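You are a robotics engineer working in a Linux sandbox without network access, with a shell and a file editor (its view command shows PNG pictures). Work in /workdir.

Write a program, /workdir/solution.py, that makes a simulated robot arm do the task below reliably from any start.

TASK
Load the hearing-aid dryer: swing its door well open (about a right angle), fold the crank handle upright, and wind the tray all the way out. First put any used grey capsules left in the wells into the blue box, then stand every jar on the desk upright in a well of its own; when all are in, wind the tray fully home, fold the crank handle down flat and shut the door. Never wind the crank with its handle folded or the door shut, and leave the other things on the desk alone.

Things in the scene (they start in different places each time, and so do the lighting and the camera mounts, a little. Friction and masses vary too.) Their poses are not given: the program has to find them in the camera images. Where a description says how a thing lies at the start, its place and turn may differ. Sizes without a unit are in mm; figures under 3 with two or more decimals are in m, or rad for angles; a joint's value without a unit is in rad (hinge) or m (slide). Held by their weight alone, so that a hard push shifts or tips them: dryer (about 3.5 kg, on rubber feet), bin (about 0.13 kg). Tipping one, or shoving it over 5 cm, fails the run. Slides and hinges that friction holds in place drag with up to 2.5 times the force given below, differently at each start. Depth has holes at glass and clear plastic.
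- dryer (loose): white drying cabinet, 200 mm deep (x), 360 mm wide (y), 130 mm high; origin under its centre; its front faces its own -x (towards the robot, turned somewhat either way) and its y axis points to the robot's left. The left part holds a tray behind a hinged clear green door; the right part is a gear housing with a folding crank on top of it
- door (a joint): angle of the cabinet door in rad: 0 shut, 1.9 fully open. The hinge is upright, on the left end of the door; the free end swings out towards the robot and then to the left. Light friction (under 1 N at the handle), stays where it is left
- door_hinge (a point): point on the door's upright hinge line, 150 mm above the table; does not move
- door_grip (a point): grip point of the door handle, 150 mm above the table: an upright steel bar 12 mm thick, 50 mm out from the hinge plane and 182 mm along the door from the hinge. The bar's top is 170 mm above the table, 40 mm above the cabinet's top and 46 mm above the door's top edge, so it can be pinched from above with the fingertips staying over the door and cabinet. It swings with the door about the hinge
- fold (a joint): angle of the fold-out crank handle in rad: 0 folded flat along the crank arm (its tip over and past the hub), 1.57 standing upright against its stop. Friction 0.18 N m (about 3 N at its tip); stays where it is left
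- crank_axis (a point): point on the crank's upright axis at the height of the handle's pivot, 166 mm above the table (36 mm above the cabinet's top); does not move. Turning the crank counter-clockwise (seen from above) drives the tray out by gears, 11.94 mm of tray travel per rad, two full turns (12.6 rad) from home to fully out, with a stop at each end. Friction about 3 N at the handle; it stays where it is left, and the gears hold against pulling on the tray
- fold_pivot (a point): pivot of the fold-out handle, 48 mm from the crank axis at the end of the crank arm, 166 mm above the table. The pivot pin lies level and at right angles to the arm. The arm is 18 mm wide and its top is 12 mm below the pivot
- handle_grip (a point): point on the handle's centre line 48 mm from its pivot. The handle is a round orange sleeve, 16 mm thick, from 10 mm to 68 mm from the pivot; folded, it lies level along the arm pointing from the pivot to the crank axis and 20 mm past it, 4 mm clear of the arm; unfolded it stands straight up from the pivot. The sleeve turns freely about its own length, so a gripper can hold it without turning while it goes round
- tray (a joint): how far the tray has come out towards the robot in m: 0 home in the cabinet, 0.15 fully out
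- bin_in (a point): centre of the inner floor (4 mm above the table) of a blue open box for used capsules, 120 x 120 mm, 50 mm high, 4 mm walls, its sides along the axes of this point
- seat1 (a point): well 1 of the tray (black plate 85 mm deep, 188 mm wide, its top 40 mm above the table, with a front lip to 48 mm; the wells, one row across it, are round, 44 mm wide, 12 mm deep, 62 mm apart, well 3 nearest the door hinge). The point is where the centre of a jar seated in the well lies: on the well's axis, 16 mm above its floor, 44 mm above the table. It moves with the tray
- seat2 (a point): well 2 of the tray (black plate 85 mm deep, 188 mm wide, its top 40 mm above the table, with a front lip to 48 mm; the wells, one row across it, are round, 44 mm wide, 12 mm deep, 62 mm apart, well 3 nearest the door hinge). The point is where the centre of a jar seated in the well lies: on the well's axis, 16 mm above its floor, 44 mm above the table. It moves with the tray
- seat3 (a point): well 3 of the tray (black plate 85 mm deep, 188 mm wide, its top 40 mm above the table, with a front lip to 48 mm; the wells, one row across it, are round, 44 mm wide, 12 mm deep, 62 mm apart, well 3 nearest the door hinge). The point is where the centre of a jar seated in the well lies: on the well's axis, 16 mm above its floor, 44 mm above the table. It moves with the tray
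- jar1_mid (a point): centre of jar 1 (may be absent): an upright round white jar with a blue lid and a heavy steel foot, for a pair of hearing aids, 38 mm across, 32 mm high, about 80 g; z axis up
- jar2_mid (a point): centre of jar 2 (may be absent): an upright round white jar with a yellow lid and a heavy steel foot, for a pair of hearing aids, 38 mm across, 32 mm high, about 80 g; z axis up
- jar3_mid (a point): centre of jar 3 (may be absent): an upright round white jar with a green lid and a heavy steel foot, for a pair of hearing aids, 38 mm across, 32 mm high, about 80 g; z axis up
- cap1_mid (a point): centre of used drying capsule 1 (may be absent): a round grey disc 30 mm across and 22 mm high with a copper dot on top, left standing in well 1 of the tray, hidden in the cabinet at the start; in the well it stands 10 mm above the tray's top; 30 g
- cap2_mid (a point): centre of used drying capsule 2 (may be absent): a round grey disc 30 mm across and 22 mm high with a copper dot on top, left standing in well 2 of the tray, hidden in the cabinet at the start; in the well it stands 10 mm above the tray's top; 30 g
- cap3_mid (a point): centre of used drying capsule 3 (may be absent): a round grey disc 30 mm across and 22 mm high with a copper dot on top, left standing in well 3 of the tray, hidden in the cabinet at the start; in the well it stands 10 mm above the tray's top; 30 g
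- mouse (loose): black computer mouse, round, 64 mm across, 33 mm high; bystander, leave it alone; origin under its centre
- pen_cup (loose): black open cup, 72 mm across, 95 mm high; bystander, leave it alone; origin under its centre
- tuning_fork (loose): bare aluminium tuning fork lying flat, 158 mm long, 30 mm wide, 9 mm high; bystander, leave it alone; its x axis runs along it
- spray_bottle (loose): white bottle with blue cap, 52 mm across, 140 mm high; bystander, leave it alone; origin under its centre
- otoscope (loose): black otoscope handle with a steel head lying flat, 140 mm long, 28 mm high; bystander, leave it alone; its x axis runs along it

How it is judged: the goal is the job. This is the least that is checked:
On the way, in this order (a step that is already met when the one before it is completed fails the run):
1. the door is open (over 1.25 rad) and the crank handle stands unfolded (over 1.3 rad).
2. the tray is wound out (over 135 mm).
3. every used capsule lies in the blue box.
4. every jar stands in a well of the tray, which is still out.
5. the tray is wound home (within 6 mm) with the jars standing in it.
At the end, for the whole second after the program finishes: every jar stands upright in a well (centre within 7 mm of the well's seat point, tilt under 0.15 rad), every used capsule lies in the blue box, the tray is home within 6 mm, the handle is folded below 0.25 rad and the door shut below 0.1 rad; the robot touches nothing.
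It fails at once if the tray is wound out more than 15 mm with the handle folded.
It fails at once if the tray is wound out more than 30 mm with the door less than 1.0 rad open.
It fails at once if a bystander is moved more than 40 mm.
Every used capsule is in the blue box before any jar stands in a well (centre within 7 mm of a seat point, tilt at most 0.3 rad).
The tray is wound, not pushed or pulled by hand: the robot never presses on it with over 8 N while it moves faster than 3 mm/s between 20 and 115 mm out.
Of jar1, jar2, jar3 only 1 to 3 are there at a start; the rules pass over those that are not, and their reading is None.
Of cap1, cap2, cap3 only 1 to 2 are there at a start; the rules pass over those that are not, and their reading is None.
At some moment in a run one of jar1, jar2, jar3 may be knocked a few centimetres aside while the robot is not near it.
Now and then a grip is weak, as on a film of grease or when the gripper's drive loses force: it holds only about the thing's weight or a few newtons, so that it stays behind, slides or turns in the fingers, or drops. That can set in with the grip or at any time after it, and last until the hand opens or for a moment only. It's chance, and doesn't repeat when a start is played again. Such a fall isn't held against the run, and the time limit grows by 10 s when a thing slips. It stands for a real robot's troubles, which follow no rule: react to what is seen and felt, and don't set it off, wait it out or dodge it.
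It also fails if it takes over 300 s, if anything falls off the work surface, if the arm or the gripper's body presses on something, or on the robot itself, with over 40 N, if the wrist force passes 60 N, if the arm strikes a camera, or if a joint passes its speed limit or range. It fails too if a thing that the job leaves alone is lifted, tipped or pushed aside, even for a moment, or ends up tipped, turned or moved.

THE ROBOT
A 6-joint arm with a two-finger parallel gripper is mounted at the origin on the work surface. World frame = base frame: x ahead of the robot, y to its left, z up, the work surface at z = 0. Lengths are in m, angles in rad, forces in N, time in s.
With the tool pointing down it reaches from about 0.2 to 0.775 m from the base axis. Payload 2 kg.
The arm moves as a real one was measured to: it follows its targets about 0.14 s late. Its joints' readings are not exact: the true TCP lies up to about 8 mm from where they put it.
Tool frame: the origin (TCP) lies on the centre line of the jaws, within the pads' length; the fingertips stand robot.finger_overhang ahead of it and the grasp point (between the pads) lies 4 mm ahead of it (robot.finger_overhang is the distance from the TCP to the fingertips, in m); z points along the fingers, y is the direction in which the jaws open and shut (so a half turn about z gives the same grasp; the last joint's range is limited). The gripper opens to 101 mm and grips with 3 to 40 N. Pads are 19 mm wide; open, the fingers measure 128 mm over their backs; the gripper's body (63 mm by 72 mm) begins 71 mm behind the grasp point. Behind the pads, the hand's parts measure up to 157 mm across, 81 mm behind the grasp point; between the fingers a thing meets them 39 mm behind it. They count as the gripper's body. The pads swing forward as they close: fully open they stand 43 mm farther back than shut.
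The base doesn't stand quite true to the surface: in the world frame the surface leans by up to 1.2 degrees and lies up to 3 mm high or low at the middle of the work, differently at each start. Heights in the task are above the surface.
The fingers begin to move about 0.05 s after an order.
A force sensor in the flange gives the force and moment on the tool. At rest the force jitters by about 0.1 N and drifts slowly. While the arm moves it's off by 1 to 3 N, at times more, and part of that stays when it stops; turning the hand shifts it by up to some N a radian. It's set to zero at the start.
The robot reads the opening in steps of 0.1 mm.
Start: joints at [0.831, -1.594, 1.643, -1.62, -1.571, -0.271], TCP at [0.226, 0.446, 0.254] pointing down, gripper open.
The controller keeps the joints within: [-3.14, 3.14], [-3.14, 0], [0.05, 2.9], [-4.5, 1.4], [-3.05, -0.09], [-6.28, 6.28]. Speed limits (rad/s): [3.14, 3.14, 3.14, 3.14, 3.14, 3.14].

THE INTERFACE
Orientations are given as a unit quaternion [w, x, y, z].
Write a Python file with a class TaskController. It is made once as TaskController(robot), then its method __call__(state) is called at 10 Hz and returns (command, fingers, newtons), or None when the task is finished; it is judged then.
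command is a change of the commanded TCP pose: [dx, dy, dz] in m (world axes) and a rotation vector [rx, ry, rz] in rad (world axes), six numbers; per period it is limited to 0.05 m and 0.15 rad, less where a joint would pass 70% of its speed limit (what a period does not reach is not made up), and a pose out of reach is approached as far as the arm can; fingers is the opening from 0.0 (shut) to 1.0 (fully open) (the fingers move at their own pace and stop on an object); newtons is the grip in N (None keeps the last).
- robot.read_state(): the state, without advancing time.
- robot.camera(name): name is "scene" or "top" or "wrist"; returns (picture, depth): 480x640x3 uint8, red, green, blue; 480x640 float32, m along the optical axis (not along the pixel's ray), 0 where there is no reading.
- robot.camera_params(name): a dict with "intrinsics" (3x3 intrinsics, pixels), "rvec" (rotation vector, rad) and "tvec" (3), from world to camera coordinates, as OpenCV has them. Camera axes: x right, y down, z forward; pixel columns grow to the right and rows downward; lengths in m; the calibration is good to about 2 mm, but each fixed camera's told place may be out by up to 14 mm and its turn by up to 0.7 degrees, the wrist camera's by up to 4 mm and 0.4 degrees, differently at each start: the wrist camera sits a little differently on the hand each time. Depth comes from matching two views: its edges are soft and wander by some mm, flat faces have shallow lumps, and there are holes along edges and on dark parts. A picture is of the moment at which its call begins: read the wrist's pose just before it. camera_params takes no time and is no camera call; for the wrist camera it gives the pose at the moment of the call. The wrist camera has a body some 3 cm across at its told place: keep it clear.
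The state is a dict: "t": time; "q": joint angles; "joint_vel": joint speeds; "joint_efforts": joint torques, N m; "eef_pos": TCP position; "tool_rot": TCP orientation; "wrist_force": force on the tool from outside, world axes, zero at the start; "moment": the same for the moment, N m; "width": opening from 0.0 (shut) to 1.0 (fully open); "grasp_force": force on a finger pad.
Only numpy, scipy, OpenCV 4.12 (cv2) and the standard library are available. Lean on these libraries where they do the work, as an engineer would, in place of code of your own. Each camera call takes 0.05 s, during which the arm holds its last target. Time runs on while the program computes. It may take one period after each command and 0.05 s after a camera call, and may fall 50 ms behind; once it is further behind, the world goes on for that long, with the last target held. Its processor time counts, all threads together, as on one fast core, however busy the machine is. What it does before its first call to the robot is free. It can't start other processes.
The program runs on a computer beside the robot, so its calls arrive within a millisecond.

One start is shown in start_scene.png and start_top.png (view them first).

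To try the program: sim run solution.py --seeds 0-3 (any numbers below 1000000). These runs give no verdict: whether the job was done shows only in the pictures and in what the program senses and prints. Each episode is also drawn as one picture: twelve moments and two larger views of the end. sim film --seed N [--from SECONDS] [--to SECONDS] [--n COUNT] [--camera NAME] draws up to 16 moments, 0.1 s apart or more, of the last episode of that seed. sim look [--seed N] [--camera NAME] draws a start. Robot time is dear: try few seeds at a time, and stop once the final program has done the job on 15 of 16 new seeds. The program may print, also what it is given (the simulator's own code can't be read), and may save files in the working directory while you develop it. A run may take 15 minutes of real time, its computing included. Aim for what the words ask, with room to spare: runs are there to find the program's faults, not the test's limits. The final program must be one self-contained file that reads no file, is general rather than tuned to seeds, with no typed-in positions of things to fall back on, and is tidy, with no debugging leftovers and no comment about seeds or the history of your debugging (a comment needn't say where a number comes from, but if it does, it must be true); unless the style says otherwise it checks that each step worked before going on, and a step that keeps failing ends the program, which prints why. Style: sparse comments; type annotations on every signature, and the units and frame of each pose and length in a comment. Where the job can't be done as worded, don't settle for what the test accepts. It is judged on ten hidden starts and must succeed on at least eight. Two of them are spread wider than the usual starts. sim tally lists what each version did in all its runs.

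View /workdir/start_scene.png

View /workdir/start_top.png

```bash
cd /workdir; ls -la; sim --help; sim run --help; sim film --help; sim look --help; nproc; python3 -V; python3 -c "import numpy, scipy, cv2; print(numpy.__version__, scipy.__version__)"; python3 -c "import matplotlib"
```

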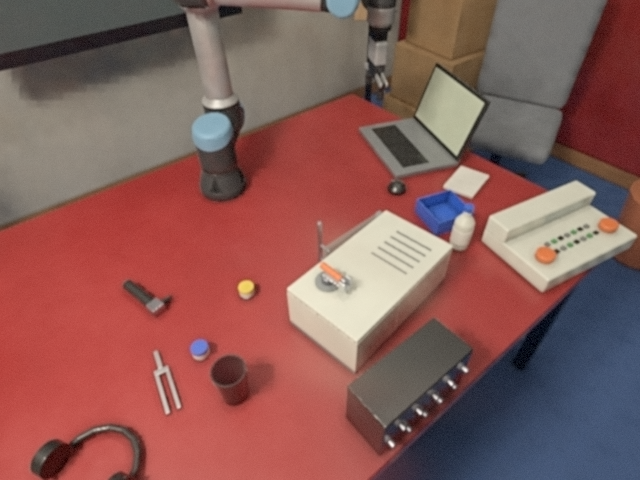

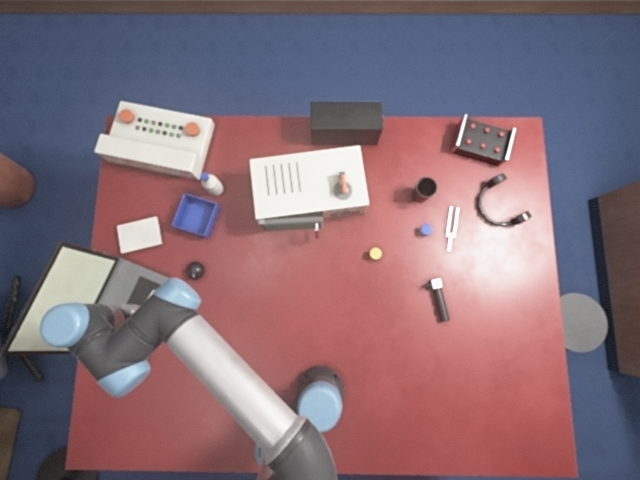

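```text
total 796
drwxr-xr-x  3 agent agent   4096 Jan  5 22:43 .
drwxr-xr-x 23 root  root    4096 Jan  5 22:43 ..
drwxr-xr-x  2 agent agent   4096 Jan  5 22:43 pics
-rw-r--r--  1 agent agent 426653 Jan  1  1970 start_scene.png
-rw-r--r--  1 agent agent 372205 Jan  1  1970 start_top.png
usage: sim [-h] {run,look,film,tally} ...

positional arguments:
  {run,look,film,tally}

options:
  -h, --help            show this help message and exit
usage: sim run [-h] [--seeds SEEDS] [--film] program

positional arguments:
  program

options:
  -h, --help     show this help message and exit
  --seeds SEEDS
  --film
usage: sim film [-h] [--seed SEED] [--from START] [--to STOP] [--n N]
                [--camera CAMERA]

options:
  -h, --help       show this help message and exit
  --seed SEED
  --from START
  --to STOP
  --n N
  --camera CAMERA
usage: sim look [-h] [--seed SEED] [--camera CAMERA]

options:
  -h, --help       show this help message and exit
  --seed SEED
  --camera CAMERA
4
Python 3.13.15
2.3.5 1.16.1
Traceback (most recent call last):
  File "<string>", line 1, in <module>
    import matplotlib
ModuleNotFoundError: No module named 'matplotlib'
```

```bash
cd /workdir; mkdir -p data; cat > probe0.py <<'E'
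import numpy as np, pickle, time, os
class TaskController:
    def __init__(s, robot):
        s.r=robot
        print([a for a in dir(robot) if not a.startswith('_')], robot.finger_overhang)
    def __call__(s, st):
        d={'state':st}
        for n in ('scene','top','wrist'):
            p=s.r.camera_params(n); d[n]=(s.r.camera(n),p)
        k=int(abs(d['top'][1]['tvec'][0])*1e7)
        print(k, st)
        pickle.dump(d,open(f'data/start_{k}.pkl','wb'))
        return None
E
time sim run probe0.py --seeds 0-7; ls data pics; sim tally
```

```text
seed 0: ran (1.45 s)
  peaks (forces smoothed over 0.04 s; joint_speed as a share of its limit): {'wrist_N': 0.02, 'joint_speed': 0.0}
  printed:
    ['Unreachable', 'camera', 'camera_params', 'finger_overhang', 'read_state'] 0.019
    161893 {'t': 0.0, 'q': array([ 0.8307  , -1.5939  ,  1.6434  , -1.6203  , -1.5708  , -0.271308]), 'joint_vel': array([ 0.0013607 , -0.00093417, -0.00249874, -0.00101377, -0.00248548,
            0.00012815]), 'joint_efforts': array([-4.54490352e-02, -2.18496693e+01, -2.24559146e+01, -2.36411808e+00,
           -1.99490038e-02,  1.98274219e-03]), 'eef_pos': array([0.22589542, 0.44605443, 0.25399387]), 'tool_rot': array([1.25821220e-06, 8.51999314e-01, 5.23542900e-01, 2.27224997e-06]), 'wrist_force': array([0., 0., 0.]), 'moment': array([-6.04332893e-05, -8.50315688e-04,  5.14364803e-04]), 'grasp_force': 0.0, 'width': 1.0005357142857143}
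seed 1: ran (1.45 s)
  peaks (forces smoothed over 0.04 s; joint_speed as a share of its limit): {'wrist_N': 0.02, 'joint_speed': 0.0}
  printed:
    ['Unreachable', 'camera', 'camera_params', 'finger_overhang', 'read_state'] 0.019
    460676 {'t': 0.0, 'q': array([ 0.8307  , -1.5939  ,  1.6434  , -1.6203  , -1.5708  , -0.271296]), 'joint_vel': array([-0.00054186,  0.00051143, -0.00221062, -0.00051891,  0.00261322,
            0.00210221]), 'joint_efforts': array([-4.46035726e-01, -2.10220903e+01, -2.25108295e+01, -2.39818477e+00,
           -2.11521307e-02,  4.33801576e-03]), 'eef_pos': array([0.22589542, 0.44605443, 0.25399387]), 'tool_rot': array([1.25819857e-06, 8.52002456e-01, 5.23537788e-01, 2.27225752e-06]), 'wrist_force': array([0., 0., 0.]), 'moment': array([0.00985564, 0.00657005, 0.00371371]), 'grasp_force': 0.0, 'width': 1.0005357142857143}
seed 2: ran (1.45 s)
  peaks (forces smoothed over 0.04 s; joint_speed as a share of its limit): {'wrist_N': 0.02, 'joint_speed': 0.0}
  printed:
    ['Unreachable', 'camera', 'camera_params', 'finger_overhang', 'read_state'] 0.019
    591331 {'t': 0.0, 'q': array([ 0.8307  , -1.5939  ,  1.6434  , -1.6203  , -1.5708  , -0.271296]), 'joint_vel': array([-0.00085447, -0.00107543,  0.00193512,  0.00073348,  0.00192223,
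           -0.0026724 ]), 'joint_efforts': array([ 5.06668504e-02, -2.20533203e+01, -2.24419160e+01, -2.35589176e+00,
           -1.78358037e-02, -3.38697412e-03]), 'eef_pos': array([0.22589542, 0.44605443, 0.25399387]), 'tool_rot': array([1.25819857e-06, 8.52002456e-01, 5.23537788e-01, 2.27225752e-06]), 'wrist_force': array([0., 0., 0.]), 'moment': array([-0.0001513 ,  0.00143181,  0.00107972]), 'grasp_force': 0.0, 'width': 1.0005357142857143}
seed 3: ran (1.45 s)
  peaks (forces smoothed over 0.04 s; joint_speed as a share of its limit): {'wrist_N': 0.03, 'joint_speed': 0.0}
  printed:
    ['Unreachable', 'camera', 'camera_params', 'finger_overhang', 'read_state'] 0.019
    104055 {'t': 0.0, 'q': array([ 0.8307  , -1.5939  ,  1.6434  , -1.6203  , -1.5708  , -0.271296]), 'joint_vel': array([-0.00111118,  0.00150315,  0.00050825,  0.00120493, -0.00064705,
           -0.00166332]), 'joint_efforts': array([ 5.06092648e-01, -2.22691309e+01, -2.24261277e+01, -2.34173539e+00,
            1.45800678e-02, -6.97330517e-04]), 'eef_pos': array([0.22589542, 0.44605443, 0.25399387]), 'tool_rot': array([1.25819857e-06, 8.52002456e-01, 5.23537788e-01, 2.27225752e-06]), 'wrist_force': array([0., 0., 0.]), 'moment': array([-0.0077588 ,  0.00121524,  0.00591473]), 'grasp_force': 0.0, 'width': 1.0005357142857143}
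seed 4: ran (1.45 s)
  peaks (forces smoothed over 0.04 s; joint_speed as a share of its limit): {'wrist_N': 0.02, 'joint_speed': 0.0}
  printed:
    ['Unreachable', 'camera', 'camera_params', 'finger_overhang', 'read_state'] 0.019
    200102 {'t': 0.0, 'q': array([ 0.8307  , -1.5939  ,  1.6434  , -1.6203  , -1.5708  , -0.271296]), 'joint_vel': array([-0.00016735,  0.00067309, -0.00051726, -0.00120045, -0.00168911,
            0.00073743]), 'joint_efforts': array([-3.12327889e-01, -2.10927173e+01, -2.25111640e+01, -2.39468611e+00,
           -2.11305716e-02, -2.62254844e-03]), 'eef_pos': array([0.22589542, 0.44605443, 0.25399387]), 'tool_rot': array([1.25819857e-06, 8.52002456e-01, 5.23537788e-01, 2.27225752e-06]), 'wrist_force': array([0., 0., 0.]), 'moment': array([ 0.00137635, -0.00257423,  0.01204615]), 'grasp_force': 0.0, 'width': 1.0005357142857143}
seed 5: ran (1.45 s)
  peaks (forces smoothed over 0.04 s; joint_speed as a share of its limit): {'wrist_N': 0.03, 'joint_speed': 0.0}
  printed:
    ['Unreachable', 'camera', 'camera_params', 'finger_overhang', 'read_state'] 0.019
    598745 {'t': 0.0, 'q': array([ 0.8307  , -1.5939  ,  1.6434  , -1.6203  , -1.5708  , -0.271308]), 'joint_vel': array([ 0.00081529,  0.00291302, -0.00113799, -0.00240604,  0.00081829,
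           -0.00014356]), 'joint_efforts': array([-6.07131428e-02, -2.20570505e+01, -2.24469403e+01, -2.35200583e+00,
           -3.16750955e-02,  2.27340582e-03]), 'eef_pos': array([0.22589542, 0.44605443, 0.25399387]), 'tool_rot': array([1.25821220e-06, 8.51999314e-01, 5.23542900e-01, 2.27224997e-06]), 'wrist_force': array([0., 0., 0.]), 'moment': array([-0.01159311, -0.00407742, -0.00098905]), 'grasp_force': 0.0, 'width': 1.0005357142857143}
seed 6: ran (1.45 s)
  peaks (forces smoothed over 0.04 s; joint_speed as a share of its limit): {'wrist_N': 0.02, 'joint_speed': 0.0}
  printed:
    ['Unreachable', 'camera', 'camera_params', 'finger_overhang', 'read_state'] 0.019
    113133 {'t': 0.0, 'q': array([ 0.8307  , -1.5939  ,  1.6434  , -1.6203  , -1.5708  , -0.271296]), 'joint_vel': array([-0.00115528,  0.00233042,  0.00041406, -0.00154802, -0.00101578,
            0.00055272]), 'joint_efforts': array([-4.00287822e-01, -2.12371250e+01, -2.24993876e+01, -2.38409055e+00,
           -2.39890072e-02,  2.09025774e-03]), 'eef_pos': array([0.22589542, 0.44605443, 0.25399387]), 'tool_rot': array([1.25819857e-06, 8.52002456e-01, 5.23537788e-01, 2.27225752e-06]), 'wrist_force': array([0., 0., 0.]), 'moment': array([ 0.00143391, -0.00775829,  0.00534963]), 'grasp_force': 0.0, 'width': 1.0005357142857143}
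seed 7: ran (1.45 s)
  peaks (forces smoothed over 0.04 s; joint_speed as a share of its limit): {'wrist_N': 0.02, 'joint_speed': 0.0}
  printed:
    ['Unreachable', 'camera', 'camera_params', 'finger_overhang', 'read_state'] 0.019
    324357 {'t': 0.0, 'q': array([ 0.8307  , -1.5939  ,  1.6434  , -1.6203  , -1.5708  , -0.271296]), 'joint_vel': array([-0.00087062,  0.00023286, -0.00021371,  0.00045587,  0.00187961,
           -0.00139586]), 'joint_efforts': array([ 1.99697189e-01, -2.22872038e+01, -2.24276003e+01, -2.33521002e+00,
           -1.66933042e-02, -6.48492153e-03]), 'eef_pos': array([0.22589542, 0.44605443, 0.25399387]), 'tool_rot': array([1.25819857e-06, 8.52002456e-01, 5.23537788e-01, 2.27225752e-06]), 'wrist_force': array([0., 0., 0.]), 'moment': array([ 0.00914256, -0.00318671, -0.00844136]), 'grasp_force': 0.0, 'width': 1.0005357142857143}
8 run
data:
start_104055.pkl
start_113133.pkl
start_161893.pkl
start_200102.pkl
start_324357.pkl
start_460676.pkl
start_591331.pkl
start_598745.pkl

pics:
version 1, probe0.py: 8 runs, on seeds 0-7; peak wrist force 0 N, highest fall 0 mm, largest shift of a thing to be left alone 0 mm
The program as it stands hasn't run.

real	0m8.938s
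user	0m0.012s
sys	0m0.022s
```

```bash
cd /workdir; i=0; for k in 161893 460676 591331 104055 200102 598745 113133 324357; do mv data/start_$k.pkl data/s$i.pkl; i=$((i+1)); done
cat > v.py <<'E'
import pickle, numpy as np, cv2
from scipy.spatial.transform import Rotation as R
np.set_printoptions(precision=4,suppress=True)
D=[pickle.load(open(f'data/s{i}.pkl','rb')) for i in range(8)]
for n in ('top','scene','wrist'):
    ims=[d[n][0][0][...,::-1] for d in D]
    cv2.imwrite(f'm_{n}.png',np.vstack([np.hstack(ims[i:i+3]+[ims[0]*0]*(3-len(ims[i:i+3]))) for i in (0,3,6)]))
    for d in D[:4]:
        p=d[n][1]; Rm=R.from_rotvec(np.ravel(p['rvec'])).as_matrix(); c=-Rm.T@p['tvec']
        print(n,np.array(p['intrinsics']).ravel()[[0,2,4,5]],c,Rm[2])
        if n=='wrist':
            T=R.from_quat(d['state']['tool_rot'],scalar_first=True).as_matrix()
            print(T.T@(c-d['state']['eef_pos']), '\n', T.T@Rm.T)
E
python3 v.py
```

View /workdir/m_top.png

View /workdir/m_scene.png

View /workdir/m_wrist.png

```text
top [372.3021 316.8889 372.3021 236.2684] [ 0.2702 -0.0097  1.2468] [ 0.1987  0.0072 -0.98  ]
top [372.3021 316.8889 372.3021 236.2684] [0.2632 0.0192 1.2627] [ 0.1915  0.0048 -0.9815]
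top [372.3021 316.8889 372.3021 236.2684] [0.2563 0.0133 1.2719] [ 0.2098 -0.0093 -0.9777]
top [372.3021 316.8889 372.3021 236.2684] [0.2477 0.0073 1.2656] [ 0.1927  0.0114 -0.9812]
scene [424.5799 320.6177 424.5799 243.2406] [ 1.0718 -0.4703  0.8555] [-0.5614  0.4594 -0.6883]
scene [424.5799 320.6177 424.5799 243.2406] [ 1.0911 -0.4789  0.8028] [-0.5768  0.4793 -0.6615]
scene [424.5799 320.6177 424.5799 243.2406] [ 1.0853 -0.4597  0.8312] [-0.5692  0.4466 -0.6903]
scene [424.5799 320.6177 424.5799 243.2406] [ 1.0734 -0.4666  0.8447] [-0.5527  0.4437 -0.7054]
wrist [423.0003 319.439  423.0003 241.6627] [0.2825 0.5125 0.4095] [-0.1684 -0.3324 -0.928 ]
[ 0.0849  0.0205 -0.1555] 
 [[ 0.     -0.928  -0.3727]
 [ 1.      0.     -0.    ]
 [ 0.     -0.3727  0.928 ]]
wrist [423.0003 319.439  423.0003 241.6627] [0.2825 0.5125 0.4095] [-0.1684 -0.3324 -0.928 ]
[ 0.0849  0.0205 -0.1555] 
 [[ 0.     -0.928  -0.3727]
 [ 1.      0.     -0.    ]
 [ 0.     -0.3727  0.928 ]]
wrist [423.0003 319.439  423.0003 241.6627] [0.2825 0.5125 0.4095] [-0.1684 -0.3324 -0.928 ]
[ 0.0849  0.0205 -0.1555] 
 [[ 0.     -0.928  -0.3727]
 [ 1.      0.     -0.    ]
 [ 0.     -0.3727  0.928 ]]
wrist [423.0003 319.439  423.0003 241.6627] [0.2825 0.5125 0.4095] [-0.1684 -0.3324 -0.928 ]
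[ 0.0849  0.0205 -0.1555] 
 [[ 0.     -0.928  -0.3727]
 [ 1.      0.     -0.    ]
 [ 0.     -0.3727  0.928 ]]
```

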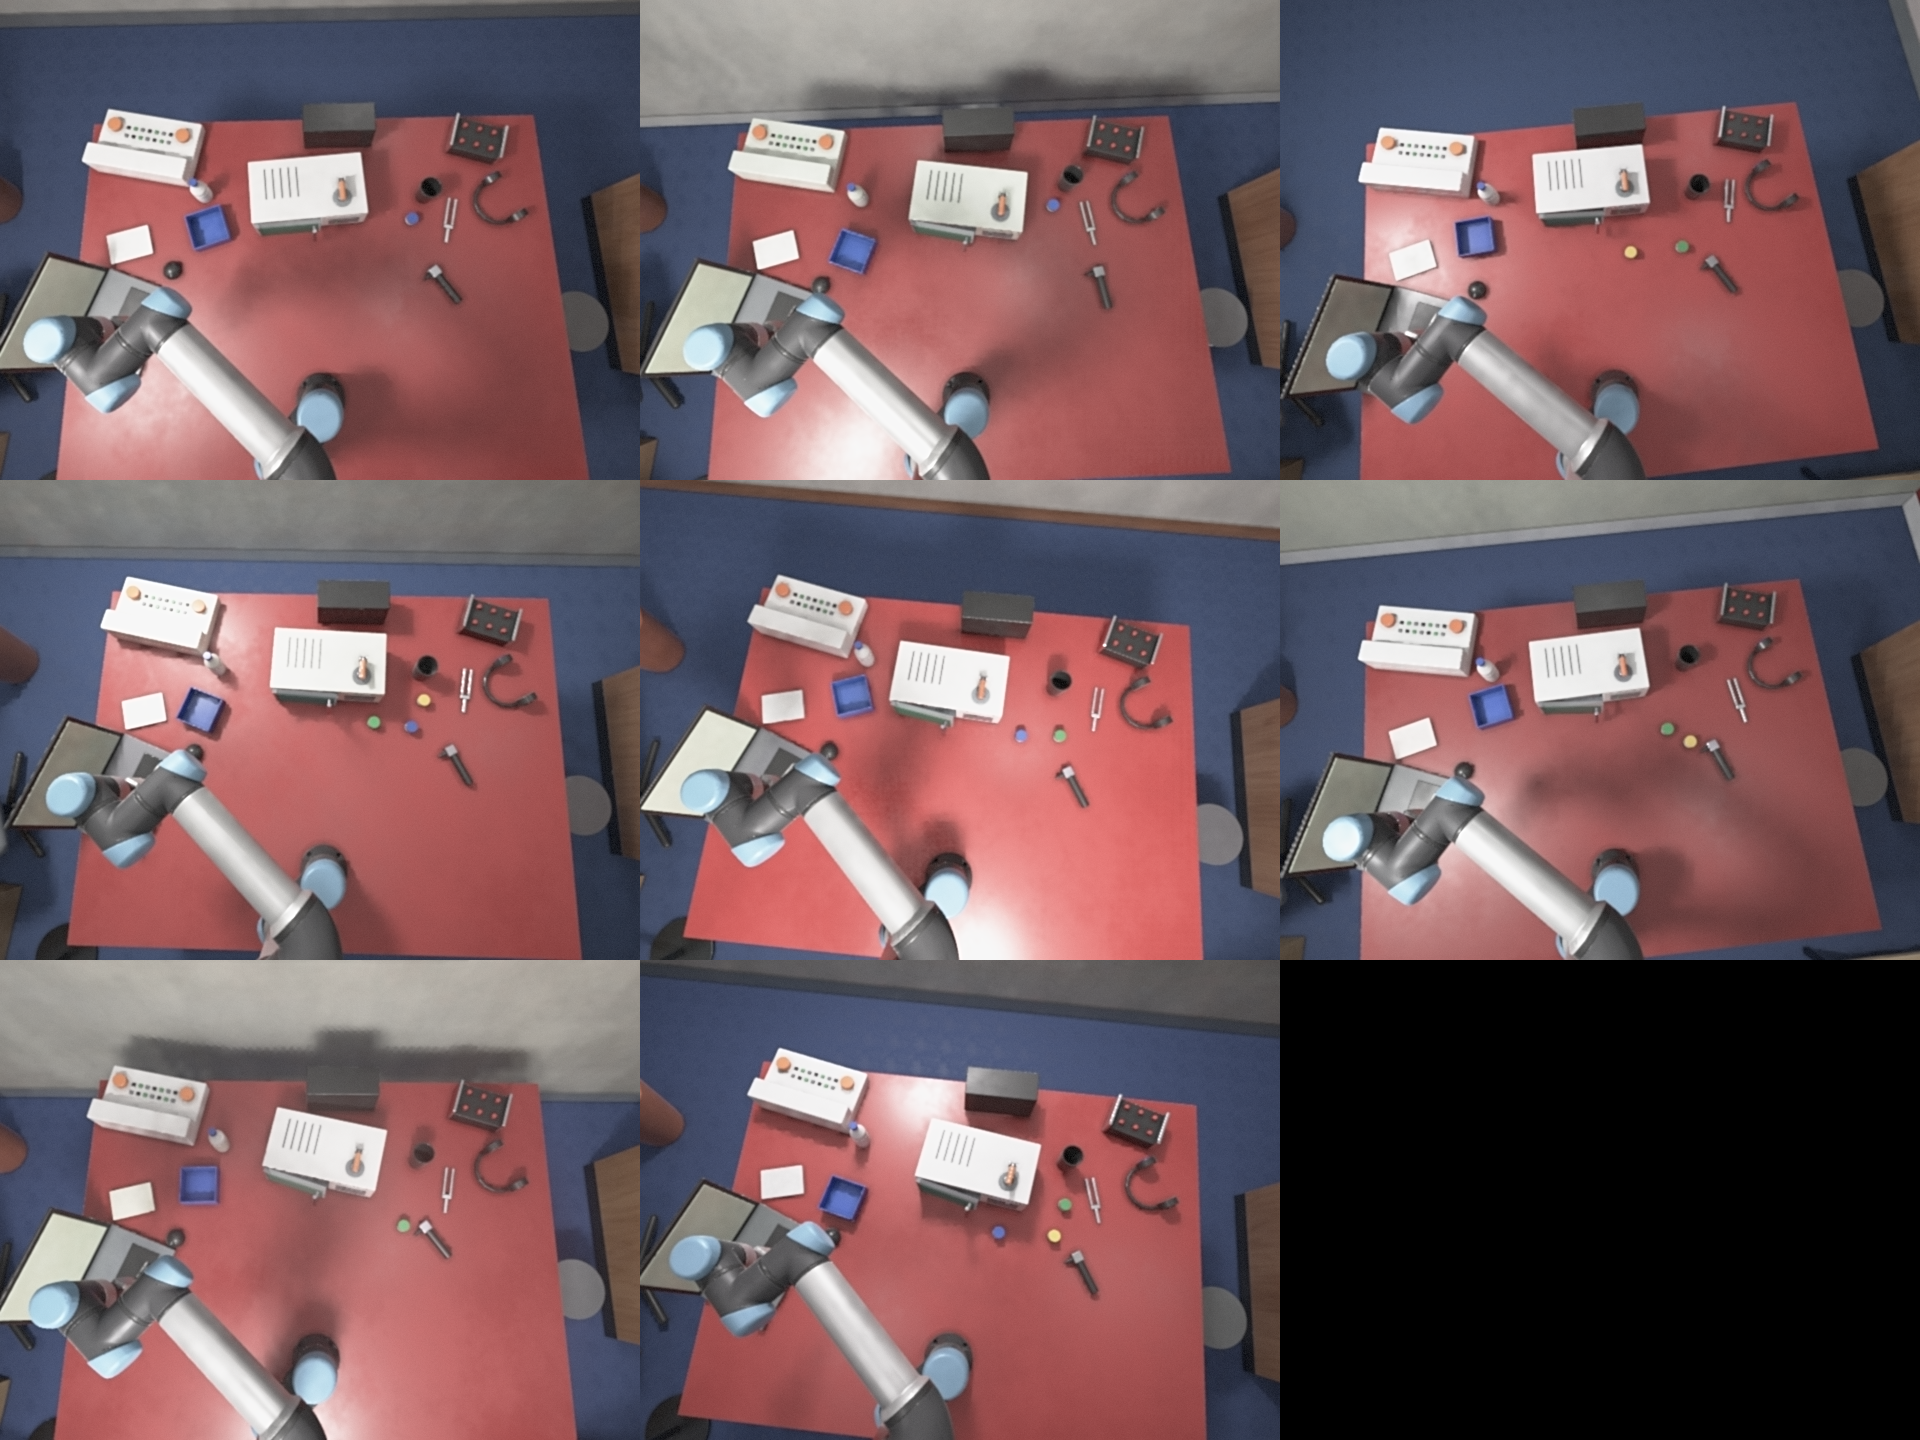

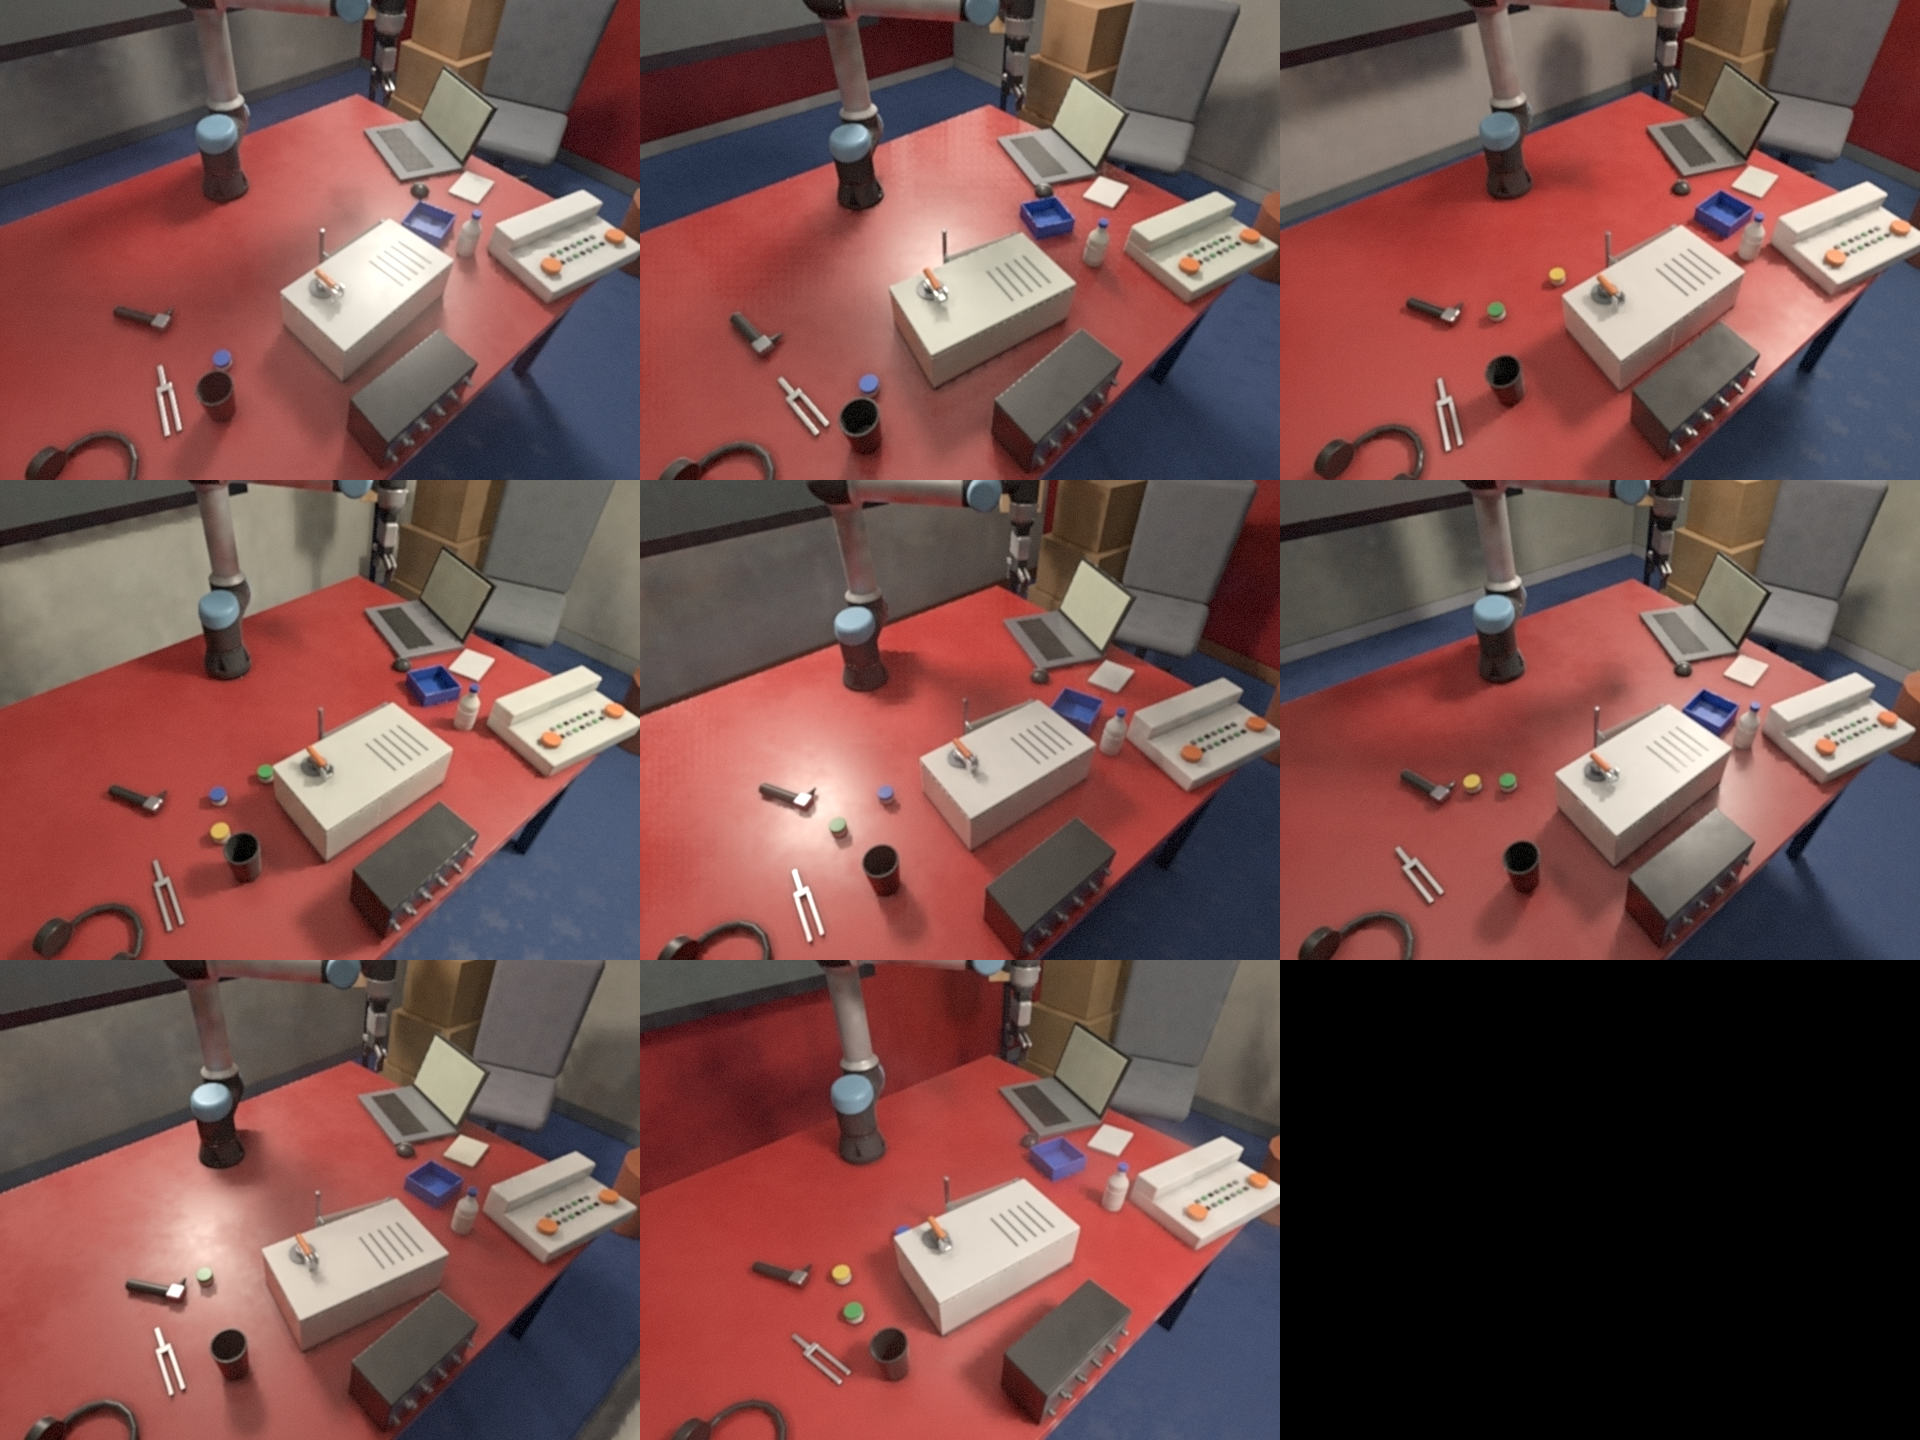

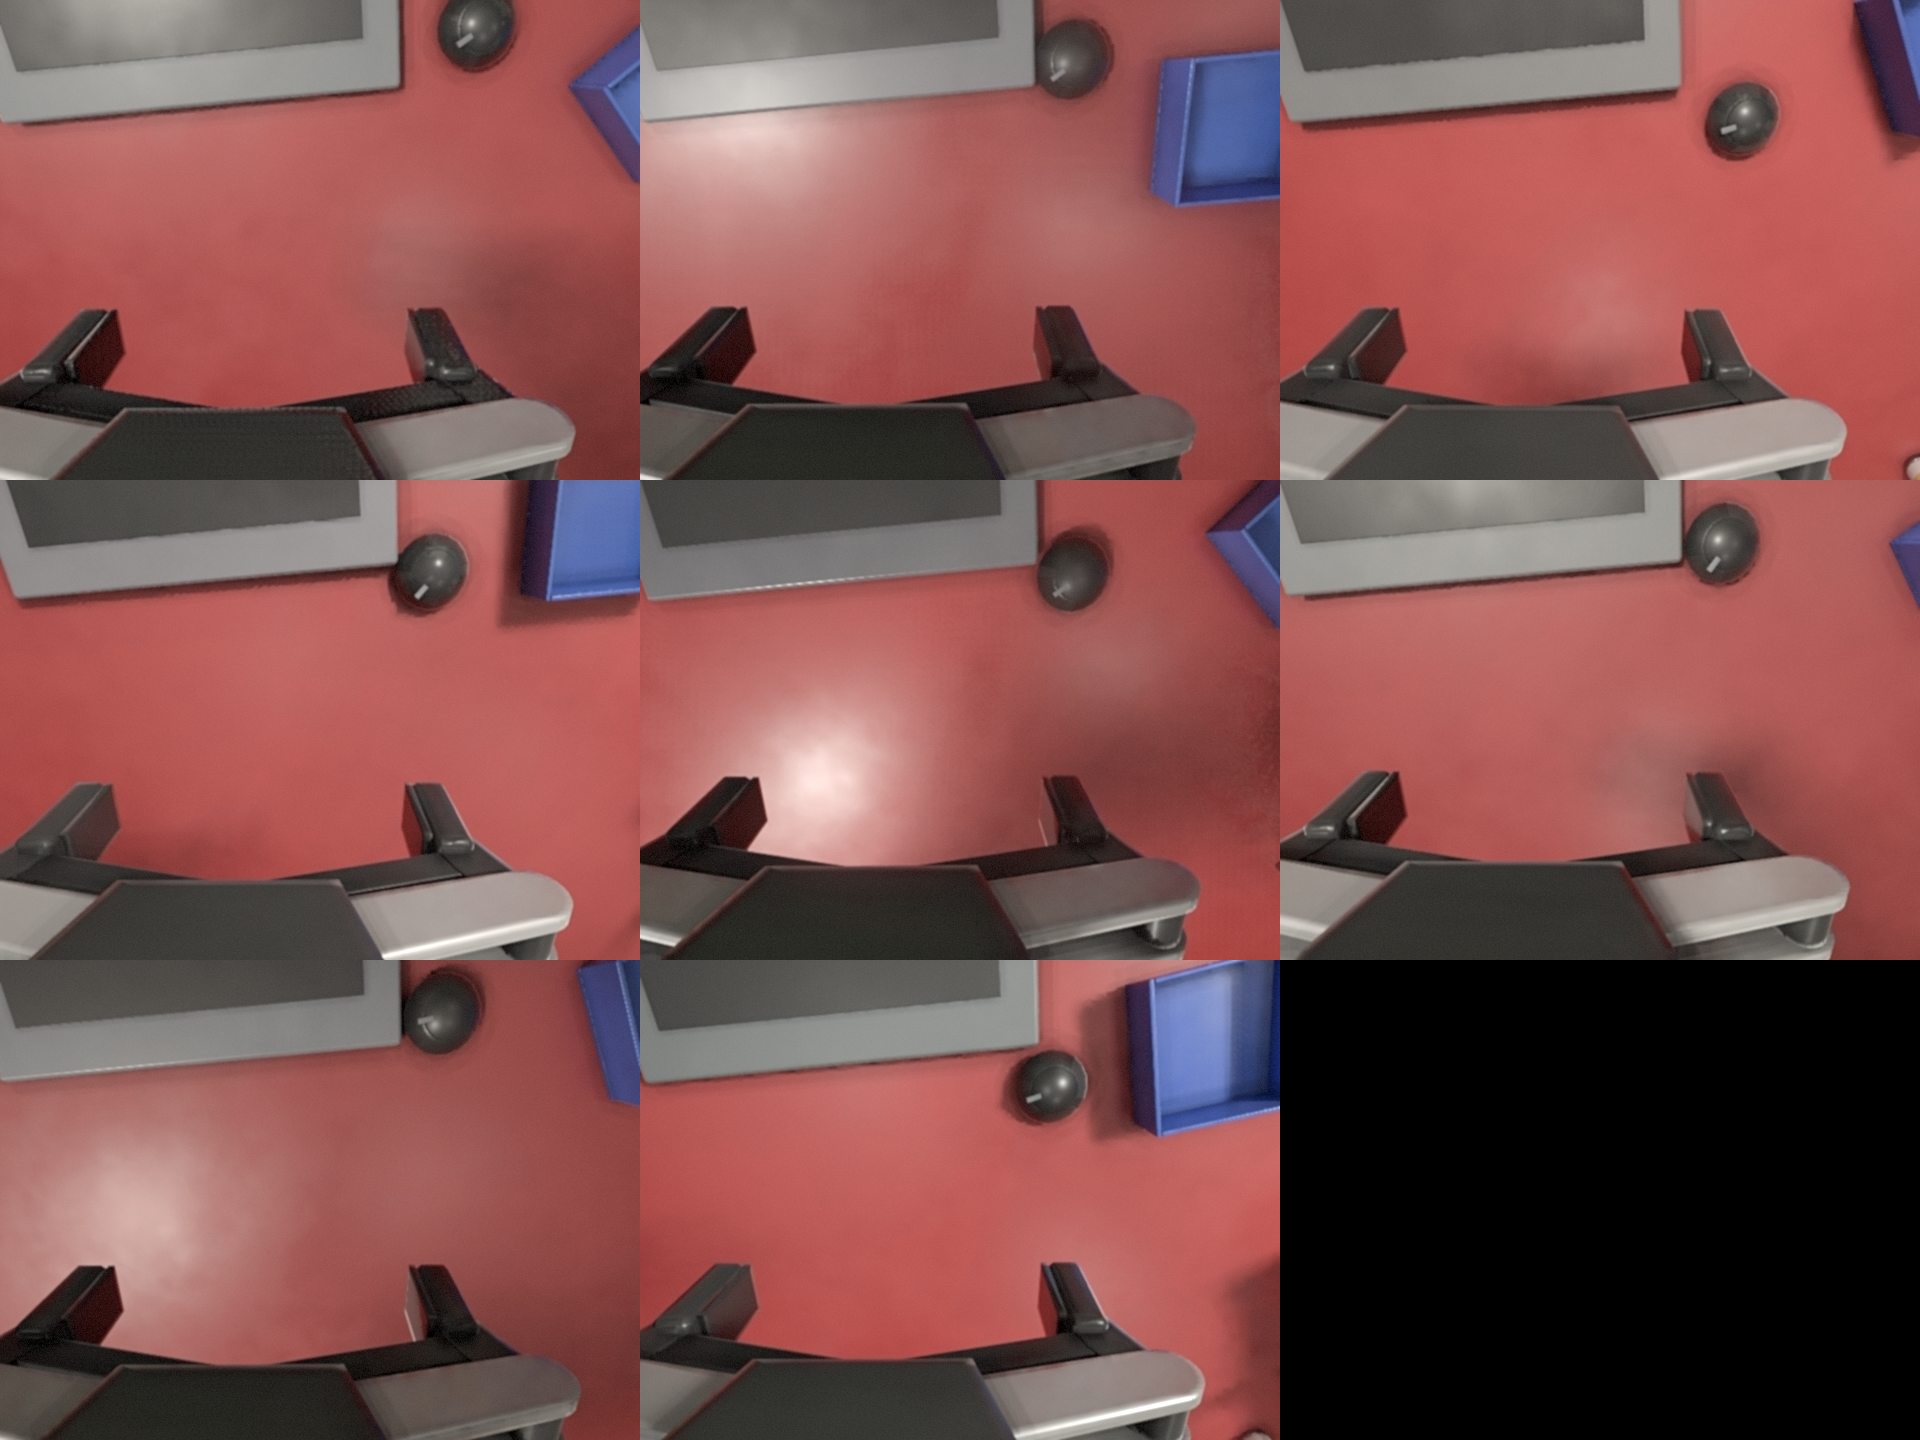

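```bash
cd /workdir; cat > lib.py <<'E'
import pickle, numpy as np, cv2
from scipy.spatial.transform import Rotation as R
np.set_printoptions(precision=4,suppress=True,linewidth=160)
def cloud(v):
    (im,d),p=v
    K=np.array(p['intrinsics']); Rm=R.from_rotvec(np.ravel(p['rvec'])).as_matrix(); t=np.ravel(p['tvec'])
    u,vv=np.meshgrid(np.arange(640),np.arange(480))
    P=np.dstack([(u-K[0,2])/K[0,0]*d,(vv-K[1,2])/K[1,1]*d,d])
    W=(P-t)@Rm; W[d==0]=np.nan
    return W
def plane(P):
    P=P[np.isfinite(P[:,2])]; m=np.abs(P[:,2])<0.04
    for th in (0.01,0.005,0.004,0.003):
        c=np.linalg.lstsq(np.c_[P[m,:2],np.ones(m.sum())],P[m,2],rcond=None)[0]
        r=P[:,2]-P[:,:2]@c[:2]-c[2]; m=np.abs(r)<th
    return c,r[m].std()
def col(h,lo,hi):
    o=cv2.applyColorMap(np.clip(np.nan_to_num((h-lo)/(hi-lo))*255,0,255).astype(np.uint8),cv2.COLORMAP_TURBO); o[~np.isfinite(h)]=0; return o
E
cat > v2.py <<'E'
from lib import *
D=[pickle.load(open(f'data/s{i}.pkl','rb')) for i in range(8)]
out=[]
for i,d in enumerate(D):
    row=[]
    for n in ('top','scene','wrist'):
        W=cloud(d[n]); c,s=plane(W.reshape(-1,3)); h=W[...,2]-W[...,:2]@c[:2]-c[2]
        print(i,n,c,round(s,4))
        row.append(col(h,-0.02,0.18))
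        if n=='top':
            m=((abs(h-0.13)<0.012)&(d[n][0][0].min(2)>130)).astype(np.uint8)
            k,l,stt,_=cv2.connectedComponentsWithStats(m); j=1+np.argmax(stt[1:,4])
            print('   ',cv2.minAreaRect(W[l==j][:,:2].astype(np.float32)), np.median(h[l==j]))
    out.append(np.hstack(row))
cv2.imwrite('o.png',np.vstack(out[2:4]))
E
python3 v2.py
```

View /workdir/o.png

```text
0 top [-0.0037  0.0132  0.0104] 0.0016
    ((0.6478501558303833, 0.02439737319946289), (0.21684211492538452, 0.3574441075325012), 3.8805150985717773) 0.12977751037712282
0 scene [-0.0077  0.0186  0.0245] 0.0015
0 wrist [0.0017 0.0259 0.003 ] 0.0008
1 top [-0.0188  0.0096  0.0016] 0.0016
    ((0.617634654045105, -0.01708175241947174), (0.35902372002601624, 0.2011217474937439), 80.70333099365234) 0.1294716776927991
1 scene [-0.0142  0.0048 -0.0006] 0.0015
1 wrist [-0.0094  0.0128  0.0069] 0.0009
2 top [0.0075 0.0165 0.0058] 0.0016
    ((0.6869348883628845, 0.006456688046455383), (0.3579089939594269, 0.21350926160812378), 89.4224624633789) 0.1303996645316417
2 scene [ 0.0042  0.0248 -0.0033] 0.0015
2 wrist [ 0.0146  0.0257 -0.0058] 0.0008
3 top [ 0.0171 -0.0019 -0.0078] 0.0016
    ((0.6501177549362183, -0.012098237872123718), (0.36066871881484985, 0.21599632501602173), 88.50579833984375) 0.1304549069530694
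3 scene [ 0.0213  0.0033 -0.0193] 0.0015
3 wrist [ 0.0257  0.0199 -0.0119] 0.0009
4 top [-0.0156 -0.0024 -0.0012] 0.0016
    ((0.6085699796676636, 0.057812973856925964), (0.3585889935493469, 0.21522030234336853), 86.92806243896484) 0.12967715727153944
4 scene [-0.017  -0.0035  0.019 ] 0.0015
4 wrist [-0.0065  0.009   0.0065] 0.0008
5 top [-0.0014  0.0179 -0.0101] 0.0016
    ((0.6489440202713013, 0.010847866535186768), (0.21434704959392548, 0.36209753155708313), 1.0626662969589233) 0.13023875231634402
5 scene [-0.0052  0.012   0.0017] 0.0015
5 wrist [ 0.0084  0.0303 -0.0062] 0.0008
6 top [-0.0125 -0.005   0.0112] 0.0016
    ((0.6540323495864868, -0.023307040333747864), (0.35750529170036316, 0.20304030179977417), 78.12317657470703) 0.13012128555673871
6 scene [-0.0088  0.0049  0.0099] 0.0015
6 wrist [-0.0095  0.0162  0.0109] 0.0008
7 top [ 0.0176  0.0152 -0.0075] 0.0016
    ((0.6099309921264648, -0.029376059770584106), (0.3608258366584778, 0.2113376259803772), 84.44434356689453) 0.13008628022427307
7 scene [0.003  0.0196 0.0008] 0.0015
7 wrist [ 0.0192  0.0283 -0.004 ] 0.0011
```

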